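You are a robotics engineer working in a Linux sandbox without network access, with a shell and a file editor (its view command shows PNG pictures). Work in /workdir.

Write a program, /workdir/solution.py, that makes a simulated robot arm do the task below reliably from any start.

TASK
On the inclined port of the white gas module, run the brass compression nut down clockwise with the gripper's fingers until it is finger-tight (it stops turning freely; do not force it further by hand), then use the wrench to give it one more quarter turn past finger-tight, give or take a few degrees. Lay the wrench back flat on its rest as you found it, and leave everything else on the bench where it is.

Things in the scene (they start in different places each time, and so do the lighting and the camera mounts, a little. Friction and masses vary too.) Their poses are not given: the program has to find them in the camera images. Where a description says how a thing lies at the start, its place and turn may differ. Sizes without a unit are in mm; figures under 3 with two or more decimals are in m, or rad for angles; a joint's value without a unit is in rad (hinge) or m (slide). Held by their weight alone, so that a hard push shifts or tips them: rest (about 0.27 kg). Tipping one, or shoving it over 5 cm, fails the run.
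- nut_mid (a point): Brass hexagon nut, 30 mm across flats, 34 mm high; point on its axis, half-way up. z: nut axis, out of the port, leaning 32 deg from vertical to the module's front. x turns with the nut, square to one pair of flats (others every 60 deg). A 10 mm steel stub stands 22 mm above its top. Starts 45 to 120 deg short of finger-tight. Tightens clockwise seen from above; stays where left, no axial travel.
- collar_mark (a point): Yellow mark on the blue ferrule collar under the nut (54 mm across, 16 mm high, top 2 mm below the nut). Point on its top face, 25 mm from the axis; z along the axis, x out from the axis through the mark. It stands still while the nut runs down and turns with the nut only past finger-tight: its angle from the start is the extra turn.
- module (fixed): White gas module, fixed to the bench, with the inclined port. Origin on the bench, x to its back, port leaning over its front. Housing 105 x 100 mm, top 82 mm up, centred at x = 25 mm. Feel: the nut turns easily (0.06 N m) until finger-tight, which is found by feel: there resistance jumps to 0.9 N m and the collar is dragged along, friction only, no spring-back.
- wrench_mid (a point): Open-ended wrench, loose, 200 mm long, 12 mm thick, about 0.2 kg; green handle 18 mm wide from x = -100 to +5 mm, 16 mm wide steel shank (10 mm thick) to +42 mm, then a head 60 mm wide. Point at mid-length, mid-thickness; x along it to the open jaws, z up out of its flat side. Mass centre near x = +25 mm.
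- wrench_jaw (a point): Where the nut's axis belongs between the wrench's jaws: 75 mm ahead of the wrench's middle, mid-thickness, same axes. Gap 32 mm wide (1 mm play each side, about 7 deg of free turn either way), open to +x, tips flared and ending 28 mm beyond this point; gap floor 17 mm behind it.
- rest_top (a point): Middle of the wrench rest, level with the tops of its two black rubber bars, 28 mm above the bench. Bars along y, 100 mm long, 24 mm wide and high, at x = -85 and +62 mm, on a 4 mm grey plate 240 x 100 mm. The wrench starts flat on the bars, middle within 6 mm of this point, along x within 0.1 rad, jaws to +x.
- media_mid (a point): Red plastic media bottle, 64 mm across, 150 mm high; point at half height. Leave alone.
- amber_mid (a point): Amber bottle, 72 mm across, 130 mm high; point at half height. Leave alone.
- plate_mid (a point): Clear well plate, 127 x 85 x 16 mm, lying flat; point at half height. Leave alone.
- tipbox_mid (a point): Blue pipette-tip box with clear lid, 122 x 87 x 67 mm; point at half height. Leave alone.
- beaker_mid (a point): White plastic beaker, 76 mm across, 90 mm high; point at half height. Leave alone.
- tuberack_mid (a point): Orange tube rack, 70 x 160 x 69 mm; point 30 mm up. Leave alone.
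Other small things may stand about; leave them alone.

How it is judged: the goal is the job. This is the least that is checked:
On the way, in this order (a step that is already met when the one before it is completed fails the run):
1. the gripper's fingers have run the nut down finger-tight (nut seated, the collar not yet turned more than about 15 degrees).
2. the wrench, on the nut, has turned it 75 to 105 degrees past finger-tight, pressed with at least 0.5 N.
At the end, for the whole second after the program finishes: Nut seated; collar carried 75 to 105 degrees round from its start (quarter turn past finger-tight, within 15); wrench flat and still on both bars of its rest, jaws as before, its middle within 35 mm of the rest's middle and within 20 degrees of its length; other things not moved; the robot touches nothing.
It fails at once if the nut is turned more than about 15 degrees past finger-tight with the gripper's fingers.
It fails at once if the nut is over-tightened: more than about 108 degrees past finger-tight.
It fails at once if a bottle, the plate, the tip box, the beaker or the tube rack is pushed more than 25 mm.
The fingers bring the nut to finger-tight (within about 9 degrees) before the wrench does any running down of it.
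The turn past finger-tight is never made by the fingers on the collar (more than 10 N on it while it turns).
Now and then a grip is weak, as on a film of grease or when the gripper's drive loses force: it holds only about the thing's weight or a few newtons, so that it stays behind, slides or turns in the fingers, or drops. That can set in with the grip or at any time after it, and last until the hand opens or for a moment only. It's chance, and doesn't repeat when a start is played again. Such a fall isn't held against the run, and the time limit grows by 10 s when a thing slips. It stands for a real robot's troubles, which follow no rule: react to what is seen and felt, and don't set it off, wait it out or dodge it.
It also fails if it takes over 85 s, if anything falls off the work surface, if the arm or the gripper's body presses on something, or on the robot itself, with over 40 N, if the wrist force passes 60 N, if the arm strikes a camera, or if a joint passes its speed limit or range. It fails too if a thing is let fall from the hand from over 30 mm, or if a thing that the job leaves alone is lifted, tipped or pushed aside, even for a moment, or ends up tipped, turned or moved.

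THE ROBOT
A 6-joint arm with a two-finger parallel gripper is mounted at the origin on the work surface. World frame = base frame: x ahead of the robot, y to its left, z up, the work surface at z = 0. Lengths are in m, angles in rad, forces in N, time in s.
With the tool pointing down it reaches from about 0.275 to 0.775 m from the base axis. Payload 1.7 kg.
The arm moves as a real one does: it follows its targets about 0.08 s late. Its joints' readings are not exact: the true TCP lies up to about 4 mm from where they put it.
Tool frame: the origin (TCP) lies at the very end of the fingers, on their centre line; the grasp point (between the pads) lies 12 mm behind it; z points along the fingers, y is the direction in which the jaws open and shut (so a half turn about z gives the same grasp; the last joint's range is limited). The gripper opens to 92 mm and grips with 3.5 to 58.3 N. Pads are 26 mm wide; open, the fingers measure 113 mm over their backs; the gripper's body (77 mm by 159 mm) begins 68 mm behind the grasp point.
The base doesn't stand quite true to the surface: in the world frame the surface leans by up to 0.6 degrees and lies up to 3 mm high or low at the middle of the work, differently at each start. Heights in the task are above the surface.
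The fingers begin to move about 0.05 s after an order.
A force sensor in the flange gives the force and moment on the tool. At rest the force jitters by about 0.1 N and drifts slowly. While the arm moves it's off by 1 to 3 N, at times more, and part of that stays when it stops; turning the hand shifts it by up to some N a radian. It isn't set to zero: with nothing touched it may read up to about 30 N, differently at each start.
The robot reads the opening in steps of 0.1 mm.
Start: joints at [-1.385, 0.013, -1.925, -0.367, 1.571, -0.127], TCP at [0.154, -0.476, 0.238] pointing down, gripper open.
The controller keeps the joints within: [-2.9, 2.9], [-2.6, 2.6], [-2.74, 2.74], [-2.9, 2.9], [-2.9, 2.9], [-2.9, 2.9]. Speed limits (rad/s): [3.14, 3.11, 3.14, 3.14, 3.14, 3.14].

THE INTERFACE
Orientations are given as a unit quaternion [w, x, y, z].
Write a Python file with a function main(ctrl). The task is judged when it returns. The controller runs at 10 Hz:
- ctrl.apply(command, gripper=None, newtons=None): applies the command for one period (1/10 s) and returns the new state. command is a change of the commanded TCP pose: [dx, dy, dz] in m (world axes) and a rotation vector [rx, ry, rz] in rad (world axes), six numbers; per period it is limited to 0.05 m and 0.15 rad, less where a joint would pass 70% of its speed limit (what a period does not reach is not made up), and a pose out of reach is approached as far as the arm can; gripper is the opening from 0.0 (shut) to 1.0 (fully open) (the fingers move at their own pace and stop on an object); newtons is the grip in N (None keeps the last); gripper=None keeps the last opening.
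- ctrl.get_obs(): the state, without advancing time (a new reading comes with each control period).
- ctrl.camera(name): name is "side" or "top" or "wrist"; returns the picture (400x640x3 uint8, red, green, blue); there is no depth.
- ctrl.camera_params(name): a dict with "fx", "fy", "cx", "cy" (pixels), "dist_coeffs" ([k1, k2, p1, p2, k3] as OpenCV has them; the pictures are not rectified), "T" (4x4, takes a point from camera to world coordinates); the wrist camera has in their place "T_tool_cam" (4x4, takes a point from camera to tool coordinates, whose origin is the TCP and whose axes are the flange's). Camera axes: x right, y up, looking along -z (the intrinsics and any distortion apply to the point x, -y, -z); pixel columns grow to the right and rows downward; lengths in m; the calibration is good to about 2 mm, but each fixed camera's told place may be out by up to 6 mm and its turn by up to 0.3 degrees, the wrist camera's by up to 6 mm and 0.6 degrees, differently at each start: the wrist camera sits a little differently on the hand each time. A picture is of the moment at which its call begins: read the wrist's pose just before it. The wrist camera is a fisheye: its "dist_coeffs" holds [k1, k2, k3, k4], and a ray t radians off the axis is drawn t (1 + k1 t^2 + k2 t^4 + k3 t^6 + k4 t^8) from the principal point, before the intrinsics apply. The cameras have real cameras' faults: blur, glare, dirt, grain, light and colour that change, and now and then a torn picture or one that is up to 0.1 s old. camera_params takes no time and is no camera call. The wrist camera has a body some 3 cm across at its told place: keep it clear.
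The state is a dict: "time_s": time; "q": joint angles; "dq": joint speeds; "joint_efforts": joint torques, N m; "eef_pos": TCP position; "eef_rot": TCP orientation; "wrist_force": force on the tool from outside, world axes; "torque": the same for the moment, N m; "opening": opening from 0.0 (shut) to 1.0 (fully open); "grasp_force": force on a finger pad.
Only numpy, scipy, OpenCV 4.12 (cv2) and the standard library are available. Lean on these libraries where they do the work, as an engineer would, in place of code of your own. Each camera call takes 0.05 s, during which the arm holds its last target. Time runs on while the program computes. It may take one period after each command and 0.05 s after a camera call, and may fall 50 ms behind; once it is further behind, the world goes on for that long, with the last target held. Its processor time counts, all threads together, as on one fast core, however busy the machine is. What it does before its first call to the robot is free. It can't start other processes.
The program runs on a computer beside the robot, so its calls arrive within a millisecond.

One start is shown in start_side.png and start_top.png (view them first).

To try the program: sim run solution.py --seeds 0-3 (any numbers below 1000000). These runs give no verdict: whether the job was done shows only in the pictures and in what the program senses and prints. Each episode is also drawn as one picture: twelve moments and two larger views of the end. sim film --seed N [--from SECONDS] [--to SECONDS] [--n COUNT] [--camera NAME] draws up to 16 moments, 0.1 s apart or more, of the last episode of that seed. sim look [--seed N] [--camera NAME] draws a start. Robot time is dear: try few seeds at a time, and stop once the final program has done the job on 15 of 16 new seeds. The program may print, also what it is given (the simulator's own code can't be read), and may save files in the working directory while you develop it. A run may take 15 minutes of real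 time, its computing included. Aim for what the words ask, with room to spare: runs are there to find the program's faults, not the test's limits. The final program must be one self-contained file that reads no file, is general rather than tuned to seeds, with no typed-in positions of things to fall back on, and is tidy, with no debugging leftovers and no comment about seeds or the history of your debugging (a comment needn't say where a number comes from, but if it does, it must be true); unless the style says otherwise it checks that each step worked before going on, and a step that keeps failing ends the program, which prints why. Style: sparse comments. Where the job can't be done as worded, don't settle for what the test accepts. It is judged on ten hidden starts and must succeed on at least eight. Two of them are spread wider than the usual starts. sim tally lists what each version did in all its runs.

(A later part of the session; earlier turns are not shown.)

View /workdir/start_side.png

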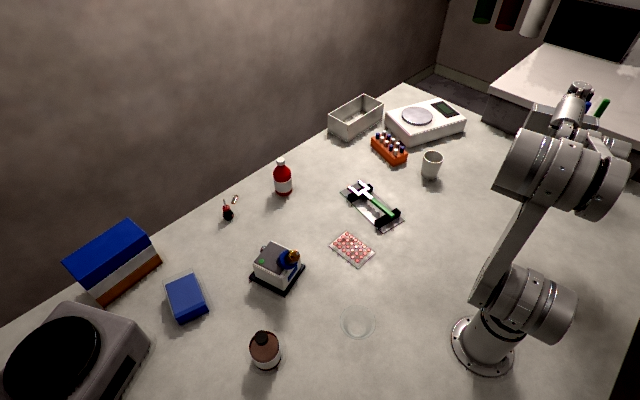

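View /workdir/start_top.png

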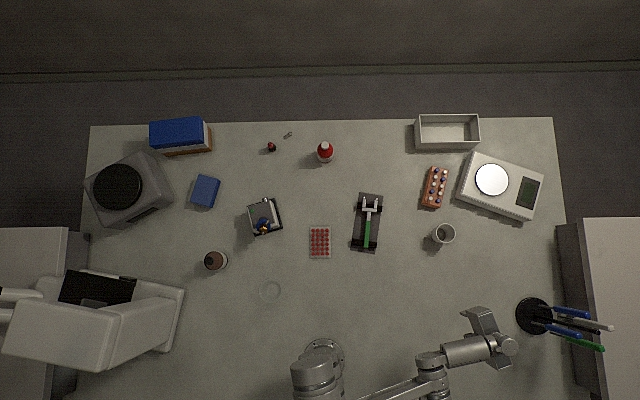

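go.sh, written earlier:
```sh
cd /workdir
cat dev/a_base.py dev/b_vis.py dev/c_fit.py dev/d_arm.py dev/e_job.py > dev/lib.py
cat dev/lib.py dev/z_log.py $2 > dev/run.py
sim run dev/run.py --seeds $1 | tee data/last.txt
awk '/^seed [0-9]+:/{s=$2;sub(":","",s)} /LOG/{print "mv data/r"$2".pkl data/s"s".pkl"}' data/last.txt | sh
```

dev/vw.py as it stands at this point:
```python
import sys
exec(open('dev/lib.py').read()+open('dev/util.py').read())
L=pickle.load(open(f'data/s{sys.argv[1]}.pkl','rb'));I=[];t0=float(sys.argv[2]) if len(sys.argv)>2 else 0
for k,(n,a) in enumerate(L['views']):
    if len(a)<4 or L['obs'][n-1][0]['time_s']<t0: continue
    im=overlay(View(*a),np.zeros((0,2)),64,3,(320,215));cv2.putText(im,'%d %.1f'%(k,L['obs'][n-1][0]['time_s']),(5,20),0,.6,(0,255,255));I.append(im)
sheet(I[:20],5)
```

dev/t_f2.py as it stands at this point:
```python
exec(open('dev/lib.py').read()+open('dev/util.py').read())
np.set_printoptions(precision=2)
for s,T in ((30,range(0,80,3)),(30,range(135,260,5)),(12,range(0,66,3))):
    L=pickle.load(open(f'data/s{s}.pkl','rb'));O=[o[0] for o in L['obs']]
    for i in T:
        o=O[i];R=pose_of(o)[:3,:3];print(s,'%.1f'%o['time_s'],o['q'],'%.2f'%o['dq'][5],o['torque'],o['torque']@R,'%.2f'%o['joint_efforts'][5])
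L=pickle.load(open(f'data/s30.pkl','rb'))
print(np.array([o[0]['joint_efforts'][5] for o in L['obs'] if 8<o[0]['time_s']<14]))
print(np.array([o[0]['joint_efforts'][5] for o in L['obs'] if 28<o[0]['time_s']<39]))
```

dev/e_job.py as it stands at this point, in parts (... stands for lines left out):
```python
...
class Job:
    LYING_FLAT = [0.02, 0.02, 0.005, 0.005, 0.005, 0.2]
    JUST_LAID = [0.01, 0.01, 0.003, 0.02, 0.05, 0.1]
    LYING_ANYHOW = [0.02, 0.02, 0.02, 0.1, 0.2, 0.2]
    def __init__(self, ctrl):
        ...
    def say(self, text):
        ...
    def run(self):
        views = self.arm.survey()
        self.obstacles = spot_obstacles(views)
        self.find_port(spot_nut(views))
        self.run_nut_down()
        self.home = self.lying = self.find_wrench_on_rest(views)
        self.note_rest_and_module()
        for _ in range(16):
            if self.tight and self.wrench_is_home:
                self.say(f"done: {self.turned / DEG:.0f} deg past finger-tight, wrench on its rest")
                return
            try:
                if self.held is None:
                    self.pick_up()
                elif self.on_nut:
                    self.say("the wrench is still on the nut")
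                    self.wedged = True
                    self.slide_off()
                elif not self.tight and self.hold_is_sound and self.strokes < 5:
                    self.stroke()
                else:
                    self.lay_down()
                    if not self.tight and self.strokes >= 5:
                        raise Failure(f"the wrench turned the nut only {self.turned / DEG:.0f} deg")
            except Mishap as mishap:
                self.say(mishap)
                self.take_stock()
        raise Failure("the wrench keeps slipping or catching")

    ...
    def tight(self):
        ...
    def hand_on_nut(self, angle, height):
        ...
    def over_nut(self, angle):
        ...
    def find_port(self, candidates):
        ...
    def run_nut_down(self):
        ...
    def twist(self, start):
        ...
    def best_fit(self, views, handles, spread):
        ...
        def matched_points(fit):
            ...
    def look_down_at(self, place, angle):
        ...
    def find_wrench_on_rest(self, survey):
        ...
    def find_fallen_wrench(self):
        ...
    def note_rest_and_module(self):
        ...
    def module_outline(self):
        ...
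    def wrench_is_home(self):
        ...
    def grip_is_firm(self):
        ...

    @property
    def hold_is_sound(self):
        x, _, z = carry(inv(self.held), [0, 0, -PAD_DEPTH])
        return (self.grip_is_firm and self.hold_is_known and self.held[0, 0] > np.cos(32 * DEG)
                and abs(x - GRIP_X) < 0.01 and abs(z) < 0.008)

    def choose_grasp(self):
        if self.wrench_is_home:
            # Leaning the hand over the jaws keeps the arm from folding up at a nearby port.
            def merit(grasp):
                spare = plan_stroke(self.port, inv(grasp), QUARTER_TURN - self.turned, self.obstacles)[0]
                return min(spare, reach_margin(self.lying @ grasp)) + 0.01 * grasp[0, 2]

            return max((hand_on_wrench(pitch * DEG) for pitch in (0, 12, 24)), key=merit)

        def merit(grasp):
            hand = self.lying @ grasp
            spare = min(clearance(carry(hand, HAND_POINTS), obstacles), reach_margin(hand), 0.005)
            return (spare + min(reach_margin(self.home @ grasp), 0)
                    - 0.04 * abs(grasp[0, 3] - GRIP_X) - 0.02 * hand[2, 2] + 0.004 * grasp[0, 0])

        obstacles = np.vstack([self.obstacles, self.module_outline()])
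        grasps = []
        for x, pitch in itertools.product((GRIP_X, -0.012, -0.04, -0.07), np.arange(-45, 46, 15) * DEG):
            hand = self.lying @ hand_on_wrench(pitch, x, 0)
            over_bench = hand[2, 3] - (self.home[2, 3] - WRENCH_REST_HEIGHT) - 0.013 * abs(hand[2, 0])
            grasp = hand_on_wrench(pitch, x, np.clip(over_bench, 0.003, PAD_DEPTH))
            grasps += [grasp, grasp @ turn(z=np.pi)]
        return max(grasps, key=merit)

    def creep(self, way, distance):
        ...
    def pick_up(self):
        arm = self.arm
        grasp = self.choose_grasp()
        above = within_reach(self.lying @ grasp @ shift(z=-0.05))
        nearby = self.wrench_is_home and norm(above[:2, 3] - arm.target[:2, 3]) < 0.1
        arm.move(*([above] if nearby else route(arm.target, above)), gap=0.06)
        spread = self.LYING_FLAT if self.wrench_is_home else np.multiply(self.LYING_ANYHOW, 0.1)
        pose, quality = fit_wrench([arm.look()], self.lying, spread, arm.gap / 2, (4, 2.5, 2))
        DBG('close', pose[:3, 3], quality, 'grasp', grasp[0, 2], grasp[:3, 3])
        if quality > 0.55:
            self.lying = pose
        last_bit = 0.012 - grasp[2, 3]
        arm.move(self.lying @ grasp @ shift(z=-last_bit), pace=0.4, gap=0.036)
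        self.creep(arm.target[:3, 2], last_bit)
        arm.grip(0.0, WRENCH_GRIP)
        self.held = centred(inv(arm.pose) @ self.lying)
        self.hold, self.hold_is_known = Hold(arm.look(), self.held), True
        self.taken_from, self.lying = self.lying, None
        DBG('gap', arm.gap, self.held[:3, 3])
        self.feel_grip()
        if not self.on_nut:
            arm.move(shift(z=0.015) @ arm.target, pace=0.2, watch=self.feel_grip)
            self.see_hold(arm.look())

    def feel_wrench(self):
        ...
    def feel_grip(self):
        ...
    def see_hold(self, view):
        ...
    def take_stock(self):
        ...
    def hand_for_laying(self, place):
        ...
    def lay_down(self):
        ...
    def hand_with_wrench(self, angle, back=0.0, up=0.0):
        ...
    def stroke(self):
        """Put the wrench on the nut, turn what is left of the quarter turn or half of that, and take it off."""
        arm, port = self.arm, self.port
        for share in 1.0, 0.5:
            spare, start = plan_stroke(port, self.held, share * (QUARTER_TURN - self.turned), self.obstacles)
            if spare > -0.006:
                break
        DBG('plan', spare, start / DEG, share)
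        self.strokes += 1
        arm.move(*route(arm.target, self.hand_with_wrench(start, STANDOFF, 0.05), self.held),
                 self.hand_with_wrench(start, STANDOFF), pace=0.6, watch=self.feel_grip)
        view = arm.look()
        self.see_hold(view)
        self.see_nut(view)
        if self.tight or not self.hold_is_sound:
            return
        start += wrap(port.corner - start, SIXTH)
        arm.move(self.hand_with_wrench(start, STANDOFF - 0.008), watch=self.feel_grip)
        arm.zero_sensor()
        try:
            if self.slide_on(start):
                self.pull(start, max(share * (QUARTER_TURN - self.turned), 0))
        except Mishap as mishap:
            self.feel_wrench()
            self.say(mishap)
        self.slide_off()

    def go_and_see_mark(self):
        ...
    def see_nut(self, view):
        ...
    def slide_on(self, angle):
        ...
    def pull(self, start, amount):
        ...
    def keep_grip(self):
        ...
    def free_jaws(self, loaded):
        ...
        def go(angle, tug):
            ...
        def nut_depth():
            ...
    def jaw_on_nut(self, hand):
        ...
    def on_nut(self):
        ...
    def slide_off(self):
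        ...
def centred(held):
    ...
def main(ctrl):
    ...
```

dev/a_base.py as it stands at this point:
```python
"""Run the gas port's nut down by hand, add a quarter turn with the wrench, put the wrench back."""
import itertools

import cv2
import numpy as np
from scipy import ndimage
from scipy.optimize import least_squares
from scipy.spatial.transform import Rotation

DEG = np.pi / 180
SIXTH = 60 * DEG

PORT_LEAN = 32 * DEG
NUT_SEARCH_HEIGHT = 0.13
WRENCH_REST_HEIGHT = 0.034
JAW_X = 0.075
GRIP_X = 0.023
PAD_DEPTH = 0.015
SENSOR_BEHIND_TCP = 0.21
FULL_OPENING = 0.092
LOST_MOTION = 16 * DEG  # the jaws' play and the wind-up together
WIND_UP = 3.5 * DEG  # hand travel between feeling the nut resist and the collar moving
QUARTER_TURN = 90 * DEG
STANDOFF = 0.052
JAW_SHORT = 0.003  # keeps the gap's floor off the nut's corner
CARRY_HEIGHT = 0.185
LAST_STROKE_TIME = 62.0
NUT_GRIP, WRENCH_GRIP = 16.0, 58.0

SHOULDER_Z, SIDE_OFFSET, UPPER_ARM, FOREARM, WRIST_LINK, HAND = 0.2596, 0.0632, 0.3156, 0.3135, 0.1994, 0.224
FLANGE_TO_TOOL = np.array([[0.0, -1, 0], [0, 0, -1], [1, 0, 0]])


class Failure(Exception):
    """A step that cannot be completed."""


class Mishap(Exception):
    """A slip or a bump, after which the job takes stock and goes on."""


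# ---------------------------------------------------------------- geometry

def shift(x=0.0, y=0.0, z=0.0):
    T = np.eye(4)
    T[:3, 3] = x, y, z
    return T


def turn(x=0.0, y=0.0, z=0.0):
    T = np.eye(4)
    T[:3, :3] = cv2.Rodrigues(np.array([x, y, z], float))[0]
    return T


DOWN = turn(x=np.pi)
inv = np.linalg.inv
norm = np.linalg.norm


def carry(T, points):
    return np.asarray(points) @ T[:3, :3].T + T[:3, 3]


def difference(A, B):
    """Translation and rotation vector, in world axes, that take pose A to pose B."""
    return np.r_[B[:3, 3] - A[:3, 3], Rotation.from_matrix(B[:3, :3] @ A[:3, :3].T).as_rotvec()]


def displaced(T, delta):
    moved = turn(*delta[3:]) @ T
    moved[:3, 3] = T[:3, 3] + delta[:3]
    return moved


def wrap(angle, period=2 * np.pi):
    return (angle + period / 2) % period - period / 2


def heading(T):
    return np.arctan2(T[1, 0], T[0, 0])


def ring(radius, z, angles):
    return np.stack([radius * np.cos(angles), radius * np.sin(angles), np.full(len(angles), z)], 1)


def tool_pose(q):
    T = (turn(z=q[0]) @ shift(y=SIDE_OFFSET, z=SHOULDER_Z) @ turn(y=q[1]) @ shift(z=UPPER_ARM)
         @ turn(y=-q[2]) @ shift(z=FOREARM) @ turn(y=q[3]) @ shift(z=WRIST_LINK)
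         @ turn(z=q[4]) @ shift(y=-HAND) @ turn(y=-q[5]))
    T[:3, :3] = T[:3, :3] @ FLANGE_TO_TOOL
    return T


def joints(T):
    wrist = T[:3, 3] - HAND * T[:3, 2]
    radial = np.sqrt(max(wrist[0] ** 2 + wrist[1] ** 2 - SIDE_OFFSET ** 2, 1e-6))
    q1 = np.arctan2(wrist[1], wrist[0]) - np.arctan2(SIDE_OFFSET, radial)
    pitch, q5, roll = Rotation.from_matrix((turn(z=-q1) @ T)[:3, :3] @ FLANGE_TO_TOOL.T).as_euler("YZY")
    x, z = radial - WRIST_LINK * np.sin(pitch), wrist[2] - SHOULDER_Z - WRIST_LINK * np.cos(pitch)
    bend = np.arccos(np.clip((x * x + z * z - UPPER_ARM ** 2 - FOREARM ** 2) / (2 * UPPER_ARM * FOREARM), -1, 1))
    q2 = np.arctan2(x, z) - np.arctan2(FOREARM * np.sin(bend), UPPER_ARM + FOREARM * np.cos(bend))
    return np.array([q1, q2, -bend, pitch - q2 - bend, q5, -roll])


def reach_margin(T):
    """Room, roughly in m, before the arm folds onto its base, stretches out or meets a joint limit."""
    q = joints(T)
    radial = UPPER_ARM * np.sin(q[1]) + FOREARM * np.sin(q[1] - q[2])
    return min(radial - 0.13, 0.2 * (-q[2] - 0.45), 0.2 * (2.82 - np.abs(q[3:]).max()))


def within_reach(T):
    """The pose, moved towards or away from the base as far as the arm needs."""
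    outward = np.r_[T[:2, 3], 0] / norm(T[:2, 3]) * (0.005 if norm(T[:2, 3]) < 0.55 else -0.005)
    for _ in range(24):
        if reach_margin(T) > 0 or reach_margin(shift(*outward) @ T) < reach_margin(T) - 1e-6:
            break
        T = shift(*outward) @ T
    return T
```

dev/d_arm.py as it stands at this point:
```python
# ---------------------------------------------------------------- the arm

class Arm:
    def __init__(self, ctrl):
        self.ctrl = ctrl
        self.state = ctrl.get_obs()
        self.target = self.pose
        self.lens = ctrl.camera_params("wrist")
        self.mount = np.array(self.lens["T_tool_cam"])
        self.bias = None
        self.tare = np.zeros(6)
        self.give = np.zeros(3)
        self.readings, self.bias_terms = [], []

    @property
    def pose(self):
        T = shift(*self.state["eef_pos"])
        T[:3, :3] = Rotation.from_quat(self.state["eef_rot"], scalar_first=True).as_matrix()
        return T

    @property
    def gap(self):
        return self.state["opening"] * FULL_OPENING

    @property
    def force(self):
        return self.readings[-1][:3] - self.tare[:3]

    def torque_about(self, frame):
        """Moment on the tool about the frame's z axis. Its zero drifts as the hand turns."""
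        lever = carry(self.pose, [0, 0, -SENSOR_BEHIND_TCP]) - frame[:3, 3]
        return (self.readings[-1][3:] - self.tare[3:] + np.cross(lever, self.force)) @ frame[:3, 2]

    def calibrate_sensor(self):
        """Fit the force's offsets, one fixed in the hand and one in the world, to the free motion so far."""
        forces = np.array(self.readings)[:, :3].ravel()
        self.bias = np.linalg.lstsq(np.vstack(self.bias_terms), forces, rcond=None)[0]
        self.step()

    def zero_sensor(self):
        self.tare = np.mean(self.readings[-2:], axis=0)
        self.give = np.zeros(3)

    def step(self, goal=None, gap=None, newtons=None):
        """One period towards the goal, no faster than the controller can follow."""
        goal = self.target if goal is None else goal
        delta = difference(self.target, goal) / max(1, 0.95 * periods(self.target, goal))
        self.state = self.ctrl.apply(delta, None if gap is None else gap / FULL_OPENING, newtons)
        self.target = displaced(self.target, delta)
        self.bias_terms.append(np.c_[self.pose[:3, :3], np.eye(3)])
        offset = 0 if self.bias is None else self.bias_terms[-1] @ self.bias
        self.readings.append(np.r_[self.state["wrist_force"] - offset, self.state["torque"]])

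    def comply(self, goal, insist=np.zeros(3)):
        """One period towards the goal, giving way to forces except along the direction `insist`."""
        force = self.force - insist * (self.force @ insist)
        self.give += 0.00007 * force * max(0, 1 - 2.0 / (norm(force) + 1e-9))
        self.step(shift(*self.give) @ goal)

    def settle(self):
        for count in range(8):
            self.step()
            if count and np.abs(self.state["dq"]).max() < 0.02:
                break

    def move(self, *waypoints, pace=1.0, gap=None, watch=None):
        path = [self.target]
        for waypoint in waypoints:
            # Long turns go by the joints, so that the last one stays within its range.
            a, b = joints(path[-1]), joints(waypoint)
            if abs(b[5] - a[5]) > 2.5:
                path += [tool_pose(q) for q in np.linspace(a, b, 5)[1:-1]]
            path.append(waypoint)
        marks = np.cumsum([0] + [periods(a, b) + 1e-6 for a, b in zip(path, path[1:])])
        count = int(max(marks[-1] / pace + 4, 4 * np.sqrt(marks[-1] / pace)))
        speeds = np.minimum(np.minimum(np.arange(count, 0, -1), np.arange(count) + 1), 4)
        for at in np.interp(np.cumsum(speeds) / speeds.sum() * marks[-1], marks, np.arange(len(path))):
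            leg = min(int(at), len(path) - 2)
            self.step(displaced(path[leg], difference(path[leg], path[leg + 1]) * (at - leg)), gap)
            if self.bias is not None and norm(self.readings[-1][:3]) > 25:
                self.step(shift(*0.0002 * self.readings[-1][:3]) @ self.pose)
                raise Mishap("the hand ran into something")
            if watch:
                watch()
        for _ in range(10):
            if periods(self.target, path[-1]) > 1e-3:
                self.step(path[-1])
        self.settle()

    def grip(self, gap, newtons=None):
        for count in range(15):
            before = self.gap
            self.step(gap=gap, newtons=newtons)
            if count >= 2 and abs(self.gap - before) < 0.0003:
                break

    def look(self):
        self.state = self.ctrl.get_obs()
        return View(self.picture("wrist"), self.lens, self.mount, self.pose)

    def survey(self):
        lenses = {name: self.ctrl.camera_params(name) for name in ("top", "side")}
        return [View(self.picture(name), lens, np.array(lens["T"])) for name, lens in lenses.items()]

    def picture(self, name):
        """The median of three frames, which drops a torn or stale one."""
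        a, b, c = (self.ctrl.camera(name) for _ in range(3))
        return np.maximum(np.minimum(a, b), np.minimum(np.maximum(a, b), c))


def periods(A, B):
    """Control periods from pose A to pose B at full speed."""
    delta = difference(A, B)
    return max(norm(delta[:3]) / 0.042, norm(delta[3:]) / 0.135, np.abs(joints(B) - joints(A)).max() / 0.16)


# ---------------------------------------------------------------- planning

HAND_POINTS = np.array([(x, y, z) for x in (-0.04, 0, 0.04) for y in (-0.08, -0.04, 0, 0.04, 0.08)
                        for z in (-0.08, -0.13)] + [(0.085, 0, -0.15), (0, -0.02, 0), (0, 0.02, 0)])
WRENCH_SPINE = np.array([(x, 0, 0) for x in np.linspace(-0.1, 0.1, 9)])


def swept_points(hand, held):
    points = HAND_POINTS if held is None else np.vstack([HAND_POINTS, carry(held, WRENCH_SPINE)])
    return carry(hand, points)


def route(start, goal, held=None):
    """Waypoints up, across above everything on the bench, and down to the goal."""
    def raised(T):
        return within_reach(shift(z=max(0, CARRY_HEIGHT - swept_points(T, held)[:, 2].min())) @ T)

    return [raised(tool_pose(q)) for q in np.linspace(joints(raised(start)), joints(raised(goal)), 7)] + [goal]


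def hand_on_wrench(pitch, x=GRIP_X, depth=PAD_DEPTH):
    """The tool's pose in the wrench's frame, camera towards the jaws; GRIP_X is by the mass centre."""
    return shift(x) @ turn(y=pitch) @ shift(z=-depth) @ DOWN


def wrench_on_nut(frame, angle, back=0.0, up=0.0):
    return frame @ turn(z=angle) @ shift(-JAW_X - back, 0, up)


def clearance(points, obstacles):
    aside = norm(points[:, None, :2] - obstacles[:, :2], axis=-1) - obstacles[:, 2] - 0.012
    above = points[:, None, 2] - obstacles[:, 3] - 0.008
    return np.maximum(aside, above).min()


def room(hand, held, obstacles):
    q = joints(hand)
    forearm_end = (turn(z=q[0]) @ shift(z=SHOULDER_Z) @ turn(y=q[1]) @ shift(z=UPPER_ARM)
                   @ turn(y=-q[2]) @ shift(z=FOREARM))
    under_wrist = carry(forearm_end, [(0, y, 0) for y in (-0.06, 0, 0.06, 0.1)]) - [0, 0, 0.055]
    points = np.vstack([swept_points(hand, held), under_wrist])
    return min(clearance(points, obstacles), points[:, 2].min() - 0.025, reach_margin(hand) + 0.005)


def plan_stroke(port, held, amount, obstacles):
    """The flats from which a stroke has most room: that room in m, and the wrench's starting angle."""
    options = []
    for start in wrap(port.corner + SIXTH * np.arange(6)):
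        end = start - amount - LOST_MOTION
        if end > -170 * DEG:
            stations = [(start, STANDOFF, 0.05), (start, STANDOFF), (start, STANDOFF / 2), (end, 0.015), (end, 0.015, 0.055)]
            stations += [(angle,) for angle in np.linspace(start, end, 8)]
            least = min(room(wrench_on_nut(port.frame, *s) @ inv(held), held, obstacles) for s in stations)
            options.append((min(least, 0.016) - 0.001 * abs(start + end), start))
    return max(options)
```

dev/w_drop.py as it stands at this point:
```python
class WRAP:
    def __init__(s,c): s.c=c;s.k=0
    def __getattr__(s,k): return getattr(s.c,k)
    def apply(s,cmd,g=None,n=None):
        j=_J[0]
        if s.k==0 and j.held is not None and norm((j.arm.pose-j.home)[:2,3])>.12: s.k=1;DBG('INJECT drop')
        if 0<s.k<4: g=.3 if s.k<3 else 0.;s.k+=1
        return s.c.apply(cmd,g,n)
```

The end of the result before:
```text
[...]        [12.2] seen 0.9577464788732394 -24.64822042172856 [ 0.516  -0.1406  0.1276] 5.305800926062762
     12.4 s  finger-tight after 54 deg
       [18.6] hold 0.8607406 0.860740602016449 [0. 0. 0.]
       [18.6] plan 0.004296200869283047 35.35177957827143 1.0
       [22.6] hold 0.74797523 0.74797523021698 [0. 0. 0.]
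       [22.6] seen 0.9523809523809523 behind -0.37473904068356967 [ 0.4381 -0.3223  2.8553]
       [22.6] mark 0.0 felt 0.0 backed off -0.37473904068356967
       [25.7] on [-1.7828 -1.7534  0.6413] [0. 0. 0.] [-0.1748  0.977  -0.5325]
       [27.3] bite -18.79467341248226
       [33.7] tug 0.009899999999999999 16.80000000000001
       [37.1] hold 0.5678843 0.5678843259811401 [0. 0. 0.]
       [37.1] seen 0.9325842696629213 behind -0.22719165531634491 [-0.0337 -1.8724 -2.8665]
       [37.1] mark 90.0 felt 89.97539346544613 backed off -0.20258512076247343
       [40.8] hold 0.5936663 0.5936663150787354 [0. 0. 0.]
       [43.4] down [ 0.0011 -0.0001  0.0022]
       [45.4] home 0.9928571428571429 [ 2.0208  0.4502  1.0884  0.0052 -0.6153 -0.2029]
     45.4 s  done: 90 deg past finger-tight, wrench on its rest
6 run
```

```bash
cd /workdir; cat > dev/t_plan.py <<'E'
exec(open('dev/lib.py').read()+open('dev/util.py').read())
np.set_printoptions(precision=0)
out=[]
def best(p,ob,amt=QUARTER_TURN): return max(plan_stroke(p,inv(hand_on_wrench(a*DEG)),amt,ob)[0] for a in (0,12,24))
for s in (1,3,4,5,7,8,9,10,11,12,13,14,15,16,17,18,19,22,30,6):
    L=pickle.load(open(f'data/s{s}.pkl','rb'));a=L['views'][0][1];v=View(*a);im=a[0][:,:,::-1].copy()
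    for b in L['obst']:
        cv2.circle(im,tuple(v.project(np.array([b[0],b[1],min(b[3],.085)])).round().astype(int).tolist()),int(b[2]/.0038),(0,0,255) if b[3]>.1 else (0,255,255))
    out.append(im[110:310,150:510])
    if s in (3,7,9,18,19,30):
        p=Port([0,0,0],0,np.eye(4));p.parameters=L['obs'][-1][3];r=[]
        for c in range(0,60,15): p.parameters[5]=c*DEG;r.append([best(p,L['obst']),best(p,L['obst'],.8)])
        print(s,(np.array(r).T*1e3).round().tolist())
sheet(out,5)
ob=np.array([[2,2,.01,.01]])
for x,y in ((.41,.08),(.43,-.08),(.45,.1),(.41,.35),(.41,-.35),(.74,.35),(.74,-.35)):
  for yaw in (-30,0,30):
    p=Port([x,y,.126],yaw*DEG,np.eye(4));r=[]
    for c in range(0,60,20): p.parameters[5]=c*DEG;r.append([best(p,ob),best(p,ob,.8)])
    print(x,y,yaw,'finger %.0f'%(1e3*reach_margin(p.frame@shift(z=-.006)@DOWN)),round(joints(p.frame@shift(z=-.006)@DOWN)[2],2),(np.array(r).T*1e3).round().tolist())
E
python3 dev/t_plan.py
```

View /workdir/data/m.png

```text
3 [[12.0, 12.0, 2.0, -1.0], [13.0, 12.0, 12.0, 13.0]]
7 [[12.0, 13.0, 5.0, 10.0], [13.0, 13.0, 12.0, 13.0]]
9 [[12.0, 13.0, 0.0, 12.0], [13.0, 13.0, 12.0, 12.0]]
18 [[10.0, 12.0, 9.0, 10.0], [13.0, 12.0, 12.0, 13.0]]
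19 [[9.0, 11.0, 13.0, -0.0], [13.0, 12.0, 12.0, 13.0]]
30 [[-3.0, 4.0, 13.0, 12.0], [13.0, 12.0, 12.0, 13.0]]
0.41 0.08 -30 finger 22 -2.64 [[1.0, 13.0, 12.0], [13.0, 12.0, 10.0]]
0.41 0.08 0 finger -1 -2.69 [[-25.0, -25.0, -24.0], [-23.0, -14.0, 7.0]]
0.41 0.08 30 finger -4 -2.72 [[-18.0, -18.0, -20.0], [-15.0, -18.0, -19.0]]
0.43 -0.08 -30 finger 24 -2.62 [[1.0, 2.0, 1.0], [13.0, 4.0, 12.0]]
0.43 -0.08 0 finger 15 -2.65 [[-6.0, -5.0, -6.0], [-1.0, 7.0, -5.0]]
0.43 -0.08 30 finger 30 -2.63 [[8.0, 8.0, 8.0], [3.0, 4.0, 14.0]]
0.45 0.1 -30 finger 66 -2.5 [[8.0, 13.0, 12.0], [13.0, 12.0, 14.0]]
0.45 0.1 0 finger 44 -2.55 [[4.0, 13.0, 11.0], [13.0, 12.0, 14.0]]
0.45 0.1 30 finger 40 -2.58 [[8.0, 8.0, 8.0], [13.0, 11.0, 14.0]]
0.41 0.35 -30 finger 181 -2.1 [[8.0, 13.0, 12.0], [13.0, 12.0, 14.0]]
0.41 0.35 0 finger 142 -2.24 [[8.0, 13.0, 12.0], [13.0, 12.0, 14.0]]
0.41 0.35 30 finger 122 -2.3 [[8.0, 13.0, 10.0], [13.0, 12.0, 14.0]]
0.41 -0.35 -30 finger 119 -2.31 [[12.0, 13.0, 8.0], [13.0, 12.0, 14.0]]
0.41 -0.35 0 finger 134 -2.28 [[12.0, 8.0, 8.0], [13.0, 11.0, 14.0]]
0.41 -0.35 30 finger 138 -2.1 [[12.0, 8.0, 8.0], [13.0, 11.0, 12.0]]
0.74 0.35 -30 finger 89 -0.89 [[8.0, 13.0, 12.0], [13.0, 12.0, 14.0]]
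0.74 0.35 0 finger 123 -1.07 [[8.0, 13.0, 12.0], [13.0, 12.0, 14.0]]
0.74 0.35 30 finger 134 -1.12 [[11.0, 13.0, 8.0], [13.0, 12.0, 14.0]]
0.74 -0.35 -30 finger 132 -1.11 [[8.0, 13.0, 8.0], [13.0, 12.0, 14.0]]
0.74 -0.35 0 finger 129 -1.09 [[12.0, 8.0, 8.0], [13.0, 11.0, 14.0]]
0.74 -0.35 30 finger 96 -0.93 [[12.0, 6.0, 8.0], [13.0, 11.0, 12.0]]
```

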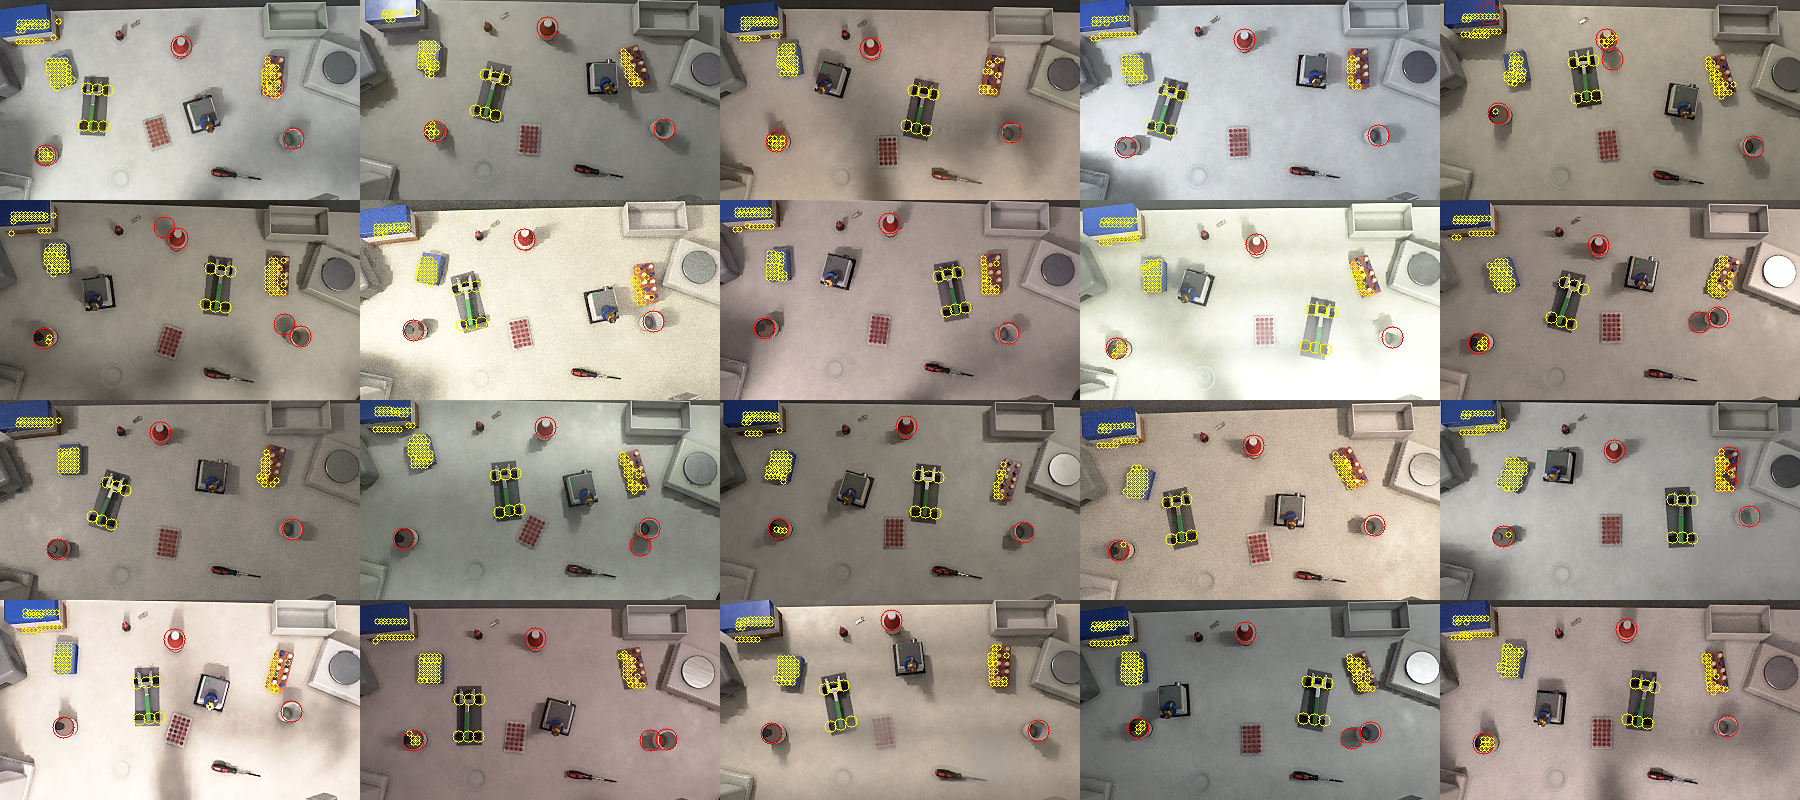

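```bash
cd /workdir; python3 - <<'E'
exec(open('dev/ed.py').read())
ed('e_job',
(("    def choose_grasp","        def merit(grasp):\n            hand ="),'''    def working_grasp(self):
        """Leaning the hand over the jaws keeps the arm from folding up at a nearby port."""
        def merit(grasp):
            hand = self.lying @ grasp
            spare = plan_stroke(self.port, inv(grasp), QUARTER_TURN - self.turned, self.obstacles)[0]
            beside = clearance(carry(hand, BODY_POINTS), self.obstacles) + 0.025
            return min(spare, beside, reach_margin(hand)) - 0.03 * grasp[0, 2] ** 2

        grasps = [hand_on_wrench(pitch * DEG) for pitch in (0, 12, 24)] + [hand_on_wrench(32 * DEG, 0.021, 0.01)]
        return max(grasps, key=merit)

    def rescue_grasp(self):
'''),
("grasp = self.choose_grasp()","grasp = self.working_grasp() if self.wrench_is_home else self.rescue_grasp()"),
("np.cos(32 * DEG)","np.cos(37 * DEG)"),
("        self.strokes += 1\n",'''        self.strokes += 1
        if spare < -0.025:
            self.say("no room to swing the wrench as it is held")
            return self.lay_down()
'''),
("self.strokes < 5","self.strokes < MAX_STROKES"),("self.strokes >= 5","self.strokes >= MAX_STROKES"))
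ed('a_base',("LAST_STROKE_TIME","MAX_STROKES = 5\nLAST_STROKE_TIME"))
ed('d_arm',(("HAND_POINTS =","WRENCH_SPINE"),'''BODY_POINTS = [*itertools.product((-0.04, 0, 0.04), (-0.08, -0.04, 0, 0.04, 0.08), (-0.08, -0.13)), (0.085, 0, -0.15)]
HAND_POINTS = BODY_POINTS + [(0, -0.02, 0), (0, 0.02, 0)]
'''))
E
cat > dev/w_drop2.py <<'E'
class WRAP:
    def __init__(s,c): s.c=c;s.k=0
    def __getattr__(s,k): return getattr(s.c,k)
    def apply(s,cmd,g=None,n=None):
        j=_J[0]
        if s.k==0 and j.held is not None:
            d=norm(j.jaw_on_nut(j.arm.pose)[:3,3]);early=j.port.parameters[1]<0
            if (d<.012 if early else (j.turned>1 and d>.02)): s.k=1;DBG('INJECT drop')
        if 0<s.k<5: g=.35 if s.k<4 else 0.;s.k+=1
        return s.c.apply(cmd,g,n)
E
sh dev/go.sh 20,21,24 dev/w_drop2.py | grep -v -e "\] port"  -e "\] felt" -e insert -e pulled -e LOG
```

```text
seed 20: stopped at 85.00 s: out of time (85.0 s, 3.19 s of it while the program computed)
  peaks (forces smoothed over 0.04 s; joint_speed as a share of its limit): {'wrist_N': 25.19, 'joint_speed': 0.52}
  printed:
      5.7 s  nut at [ 0.517 -0.234  0.128], outline match 0.92
       [7.7] gap 0.02993552316728301 [-6.5841  2.5918  2.8746]
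       [13.6] seen 0.9577464788732394 -152.91975783179709 [ 0.517  -0.2342  0.1285] 6.230825429619756
     13.8 s  finger-tight after 109 deg
       [15.4] wrench [(array([0.5672, 0.0851, 0.0322]), np.float64(1.0)), (array([0.4739, 0.0616, 0.0292]), np.float64(0.53))]
       [16.6] close [0.5666 0.0848 0.0337] 0.9532710280373832 grasp 0.0 [ 0.023  0.    -0.015]
       [19.4] gap 0.015562149227757232 [-0.0222  0.     -0.0155]
       [20.2] hold 0.8499537 0.8499537110328674 [0. 0. 0.]
       [20.2] plan 0.007268798695015418 87.08024216820286 1.0
       [24.4] hold 0.5667696 0.57586847448349 [-0.5  0.   0. ]
       [24.4] seen 0.9313725490196079 behind -2.9955970461981787 [0.2065 1.1955 1.7611]
       [24.4] mark -1.0000000000000395 felt 0.0 backed off -3.995597046198218
       [26.9] INJECT drop
     27.0 s  the grip is weak
     27.4 s  the fingers are empty
       [33.5] wrench [(array([ 0.5321, -0.3211,  0.0694]), np.float64(0.57)), (array([ 0.5432, -0.3824,  0.0088]), np.float64(0.44)), (array([ 0.5309, -0.3187,  0.0721]), np.float64(0.53)), (array([ 0.5418, -0.384 ,  0.0092]), np.float64(0.53)), (array([ 0.5308, -0.323 ,  0.0716]), np.float64(0.41)), (array([ 0.5416, -0.3832,  0.0105]), np.float64(0.44))]
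       [36.1] close [ 0.5298 -0.3233  0.0685] 0.6 grasp -0.7071067811865475 [ 0.0124  0.     -0.0106]
       [38.6] gap 0.016318642592995432 [-0.0159  0.      0.0011]
       [39.5] hold 0.40349746 0.4854359891591278 [-1.      2.     -4.0003]
     40.3 s  the fingers are empty
       [46.5] wrench [(array([ 0.5309, -0.323 ,  0.1054]), np.float64(0.53)), (array([ 0.5404, -0.3986,  0.0652]), np.float64(0.48)), (array([ 0.5303, -0.3182,  0.1067]), np.float64(0.54)), (array([ 0.5422, -0.3878,  0.0485]), np.float64(0.34)), (array([ 0.5309, -0.3254,  0.1188]), np.float64(0.5)), (array([ 0.5439, -0.3976,  0.0646]), np.float64(0.43))]
       [49.9] wrench [(array([ 0.5406, -0.3988,  0.0647]), np.float64(0.5)), (array([ 0.5303, -0.3173,  0.1096]), np.float64(0.52)), (array([ 0.5434, -0.3988,  0.0666]), np.float64(0.45)), (array([ 0.5283, -0.3148,  0.1097]), np.float64(0.57)), (array([ 0.5407, -0.3893,  0.0508]), np.float64(0.35)), (array([ 0.5303, -0.3111,  0.1006]), np.float64(0.75))]
       [52.5] close [ 0.5299 -0.3112  0.0986] 0.8682170542635659 grasp -0.25881904510252074 [-0.0159  0.     -0.0145]
       [55.3] gap 0.017615488361975202 [ 0.0118  0.     -0.0182]
     55.3 s  the wrench is still on the nut
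       [56.5] tug 0.005399999999999999 12.800000000000004
       [60.0] hold 0.4820883 0.4820882976055145 [0. 0. 0.]
       [60.0] seen 0.89 behind 8.53930905726812 [ 0.4031  1.459  -0.4693]
       [60.0] mark -1.0000000000000395 felt -1.0000000000000395 backed off 8.53930905726812
       [63.8] hold 0.40508726 0.42630177495545923 [0.5    0.     1.5001]
       [66.5] down [ 0.0014 -0.0002 -0.0008]
       [68.5] home 0.9785714285714285 [ 1.5577 -0.0803  0.0972  0.279  -0.0682 -0.1408]
       [69.5] close [0.568  0.0845 0.0338] 0.897196261682243 grasp 0.0 [ 0.023  0.    -0.015]
       [72.2] gap 0.015562149227757232 [-0.0222  0.     -0.0155]
       [73.1] hold 0.8270557 0.8270556926727295 [0. 0. 0.]
       [73.1] plan 0.0061021573930179485 92.6239541792728 1.0
       [77.3] hold 0.5854812 0.5854812264442444 [0. 0. 0.]
       [77.3] seen 0.8529411764705882 behind 2.5895270952120204 [-0.5136 -1.2447  0.4707]
       [77.3] mark -1.0000000000000395 felt -1.0000000000000395 backed off 2.5895270952120204
       [80.5] on [ 0.4384 -2.9549  0.411 ] [0. 0. 0.] [-0.7495 -0.7544  0.4667]
       [82.8] bite -25.722588430652863
seed 21: ran (61.01 s, 1.36 s of it while the program computed)
  peaks (forces smoothed over 0.04 s; joint_speed as a share of its limit): {'wrist_N': 23.56, 'joint_speed': 0.51}
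  printed:
      7.1 s  nut at [0.514 0.234 0.127], outline match 0.90
       [9.2] gap 0.030043593648031327 [-8.8718 -0.1285  1.4488]
       [14.7] seen 0.9154929577464789 -77.29456918726575 [0.5143 0.2343 0.1275] 5.462880558742252
     14.9 s  finger-tight after 99 deg
       [16.6] wrench [(array([ 0.553 , -0.1414,  0.0344]), np.float64(1.0)), (array([ 0.4578, -0.1287,  0.0316]), np.float64(0.59))]
       [17.8] close [ 0.5526 -0.1424  0.0351] 0.9345794392523364 grasp 0.0 [ 0.023  0.    -0.015]
       [20.5] gap 0.015562149227757232 [-0.0224  0.     -0.0154]
       [21.4] hold 0.812458 0.8124579787254333 [0. 0. 0.]
       [21.4] plan 0.0121705580499979 162.70543081273422 1.0
       [26.4] hold 0.59171605 0.6014555499321895 [0.     0.     1.5001]
       [26.4] seen 0.8627450980392157 behind -1.2164148080031174 [-3.2159  1.5651  0.951 ]
       [26.4] mark -1.0000000000000395 felt 0.0 backed off -2.216414808003157
       [29.5] on [ 2.8072 -1.1802  0.2968] [0. 0. 0.] [ 0.5383 -0.2012  0.0565]
       [31.0] bite -17.765374238927457
       [37.2] tug 0.0081 15.200000000000015
       [39.4] INJECT drop
     39.9 s  the fingers are empty
       [45.4] wrench [(array([0.423 , 0.158 , 0.0084]), np.float64(0.83)), (array([0.3825, 0.073 , 0.0176]), np.float64(0.65)), (array([0.4232, 0.158 , 0.0081]), np.float64(0.83)), (array([0.3806, 0.0728, 0.0202]), np.float64(0.49)), (array([0.4221, 0.1584, 0.0094]), np.float64(0.81)), (array([0.3812, 0.0742, 0.0128]), np.float64(0.52))]
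       [47.9] close [0.4223 0.1583 0.0049] 0.822429906542056 grasp 0.25881904510252074 [ 0.0242  0.     -0.0047]
       [50.2] gap 0.015346008266260605 [-0.0226  0.     -0.0065]
       [51.2] hold 0.74599683 0.7459968328475952 [0. 0. 0.]
       [54.8] hold 0.5083718 0.5083717703819275 [0. 0. 0.]
       [57.4] down [ 0.001  -0.0007  0.    ]
       [59.6] home 1.0 [ 2.1138 -0.3674  0.4807 -0.1371  0.3946  0.1515]
     59.6 s  done: 90 deg past finger-tight, wrench on its rest
seed 24: stopped at 85.00 s: out of time (85.0 s, 4.39 s of it while the program computed)
  peaks (forces smoothed over 0.04 s; joint_speed as a share of its limit): {'wrist_N': 27.3, 'joint_speed': 0.63}
  printed:
      5.7 s  nut at [ 0.526 -0.249  0.124], outline match 0.90
       [7.9] gap 0.02993552316728301 [-6.5074  3.0902  3.2696]
       [14.1] seen 0.9436619718309859 -77.97070103693198 [ 0.5258 -0.25    0.125 ] 5.445427266222308
     14.3 s  finger-tight after 111 deg
       [16.5] wrench [(array([0.5519, 0.2864, 0.0351]), np.float64(1.0)), (array([0.4571, 0.302 , 0.031 ]), np.float64(0.46))]
       [17.7] close [0.551  0.2871 0.0369] 0.8585858585858586 grasp 0.0 [ 0.023  0.    -0.015]
       [20.5] gap 0.015562149227757232 [-0.0225  0.     -0.0155]
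       [21.3] hold 0.9152013 0.9152013063430786 [0. 0. 0.]
       [21.3] plan 0.006904678143334503 42.029298963067994 1.0
       [26.3] hold 0.55715567 0.5571556687355042 [0. 0. 0.]
       [26.3] seen 0.9285714285714286 behind -0.7715278599958522 [1.0999 2.191  2.9047]
       [26.3] mark -0.9999999999999887 felt 0.0 backed off -1.7715278599958408
       [28.9] INJECT drop
     28.9 s  the grip is weak
     29.4 s  the fingers are empty
       [34.8] wrench [(array([ 0.4886, -0.31  ,  0.0573]), np.float64(0.55)), (array([ 0.4552, -0.3621, -0.0026]), np.float64(0.45)), (array([ 0.4881, -0.3113,  0.0549]), np.float64(0.55)), (array([ 0.4543, -0.3634, -0.0027]), np.float64(0.47)), (array([ 0.4876, -0.3111,  0.0649]), np.float64(0.46)), (array([ 0.451 , -0.367 ,  0.0039]), np.float64(0.5))]
       [38.2] wrench [(array([ 0.489 , -0.3096,  0.058 ]), np.float64(0.56)), (array([ 0.4569, -0.3593, -0.003 ]), np.float64(0.5)), (array([ 0.4858, -0.313 ,  0.0627]), np.float64(0.44)), (array([ 0.4558, -0.3611, -0.0048]), np.float64(0.49)), (array([ 0.488 , -0.3111,  0.0693]), np.float64(0.42)), (array([ 0.4511, -0.3675,  0.0048]), np.float64(0.53))]
       [40.1] close [ 0.4872 -0.3109  0.0573] 0.37623762376237624 grasp -0.25881904510252074 [ 0.0191  0.     -0.0145]
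       [42.9] gap 0.01664285403524038 [-0.0221  0.     -0.0089]
     42.9 s  the wrench is still on the nut
       [45.7] tug 0.019800000000000005 25.600000000000023
       [49.2] hold 0.37947366 0.401054122163192 [0.5    0.     3.0002]
       [49.2] seen 0.9663865546218487 behind 7.309660035104031 [-0.3332  0.5094  0.1486]
       [49.2] mark -0.9999999999999887 felt -0.9999999999999887 backed off 7.309660035104031
       [49.2] plan 0.010109257250158155 48.5674311381762 1.0
       [51.3] hold 0.36496532 0.38143682936937906 [0.5    0.     2.5002]
       [51.3] seen 0.9784172661870504 behind 0.3650287114323223 [-0.3405 -0.4295  0.1938]
       [51.3] mark -0.9999999999999887 felt -0.9999999999999887 backed off 0.3650287114323223
       [53.6] on [-17.2049 -18.4548   0.5069] [-2.0711 -1.9873 -0.6975] [-5.3304 -1.5524 -1.6976]
       [55.8] hold 0.38092503 0.4048040589822685 [0.5    0.     3.0002]
       [55.8] seen 0.9743589743589743 behind -1.9600940868432344 [ 0.2854  0.4186 -0.2018]
       [55.8] mark -0.9999999999999887 felt -0.9999999999999887 backed off -1.9600940868432344
       [55.8] plan 0.00995929369061764 46.97236576276527 1.0
       [57.9] hold 0.3625436 0.37820712537898177 [0.5    0.     3.0002]
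       [57.9] seen 0.9568345323741008 behind 0.1066565332445992 [-0.0818 -0.5208 -0.1324]
       [57.9] mark -0.9999999999999887 felt -0.9999999999999887 backed off 0.1066565332445992
       [60.2] on [-20.3648 -22.687    1.283 ] [-2.2937 -2.0967 -0.7574] [-13.2502 -14.0657  -5.6283]
       [62.4] hold 0.376128 0.40361181707514876 [0.5    0.     3.0002]
       [62.4] seen 0.9743589743589743 behind -5.20391533810317 [0.0983 0.482  0.1683]
       [62.4] mark -0.9999999999999887 felt -0.9999999999999887 backed off -5.20391533810317
       [62.4] plan 0.010023860165484904 41.875106957906716 1.0
       [64.7] hold 0.3418101 0.36083201379908675 [0.5    0.     3.0002]
       [64.7] seen 0.9712230215827338 behind -0.3566423544695444 [-0.1509 -0.6114  0.1691]
       [64.7] mark -0.9999999999999887 felt -0.9999999999999887 backed off -0.3566423544695444
       [68.0] on [-9.8488 -7.7059  0.3788] [-4.7652 -4.0049 -2.7666] [-7.1114 -7.1346 -5.0886]
       [70.2] hold 0.36281183 0.3894171462467442 [0.5    0.     2.5002]
       [70.2] seen 0.9741379310344828 behind 0.6669836470080899 [ 0.3523  0.3764 -0.0845]
       [70.2] mark -0.9999999999999887 felt -0.9999999999999887 backed off 0.6669836470080899
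       [70.2] plan 0.010085769871255847 42.18544825044526 1.0
       [72.4] hold 0.34365734 0.3589388212694084 [0.5    0.     3.0002]
       [72.4] seen 0.9784172661870504 behind -0.1061691684775794 [-0.2352 -0.3451 -0.0625]
       [72.4] mark -0.9999999999999887 felt -0.9999999999999887 backed off -0.1061691684775794
       [75.6] on [-9.6295 -7.6841  0.4529] [-4.5486 -4.0614 -2.3877] [-6.8328 -7.4832 -4.9303]
       [77.8] hold 0.36535555 0.38858900280131453 [0.5    0.     3.0002]
       [77.8] seen 0.9741379310344828 behind 0.010760413844731632 [ 0.3421  0.3985 -0.0175]
       [77.8] mark -0.9999999999999887 felt -0.9999999999999887 backed off 0.010760413844731632
       [82.3] hold 0.34960967 0.350567649341293 [0.     0.     1.5001]
       [84.5] down [0.0012 0.0002 0.0074]
seed 20 drawn, picture: /workdir/pics/film_31_20.png
seed 21 drawn, picture: /workdir/pics/film_31_21.png
seed 24 drawn, picture: /workdir/pics/film_31_24.png
3 run
```

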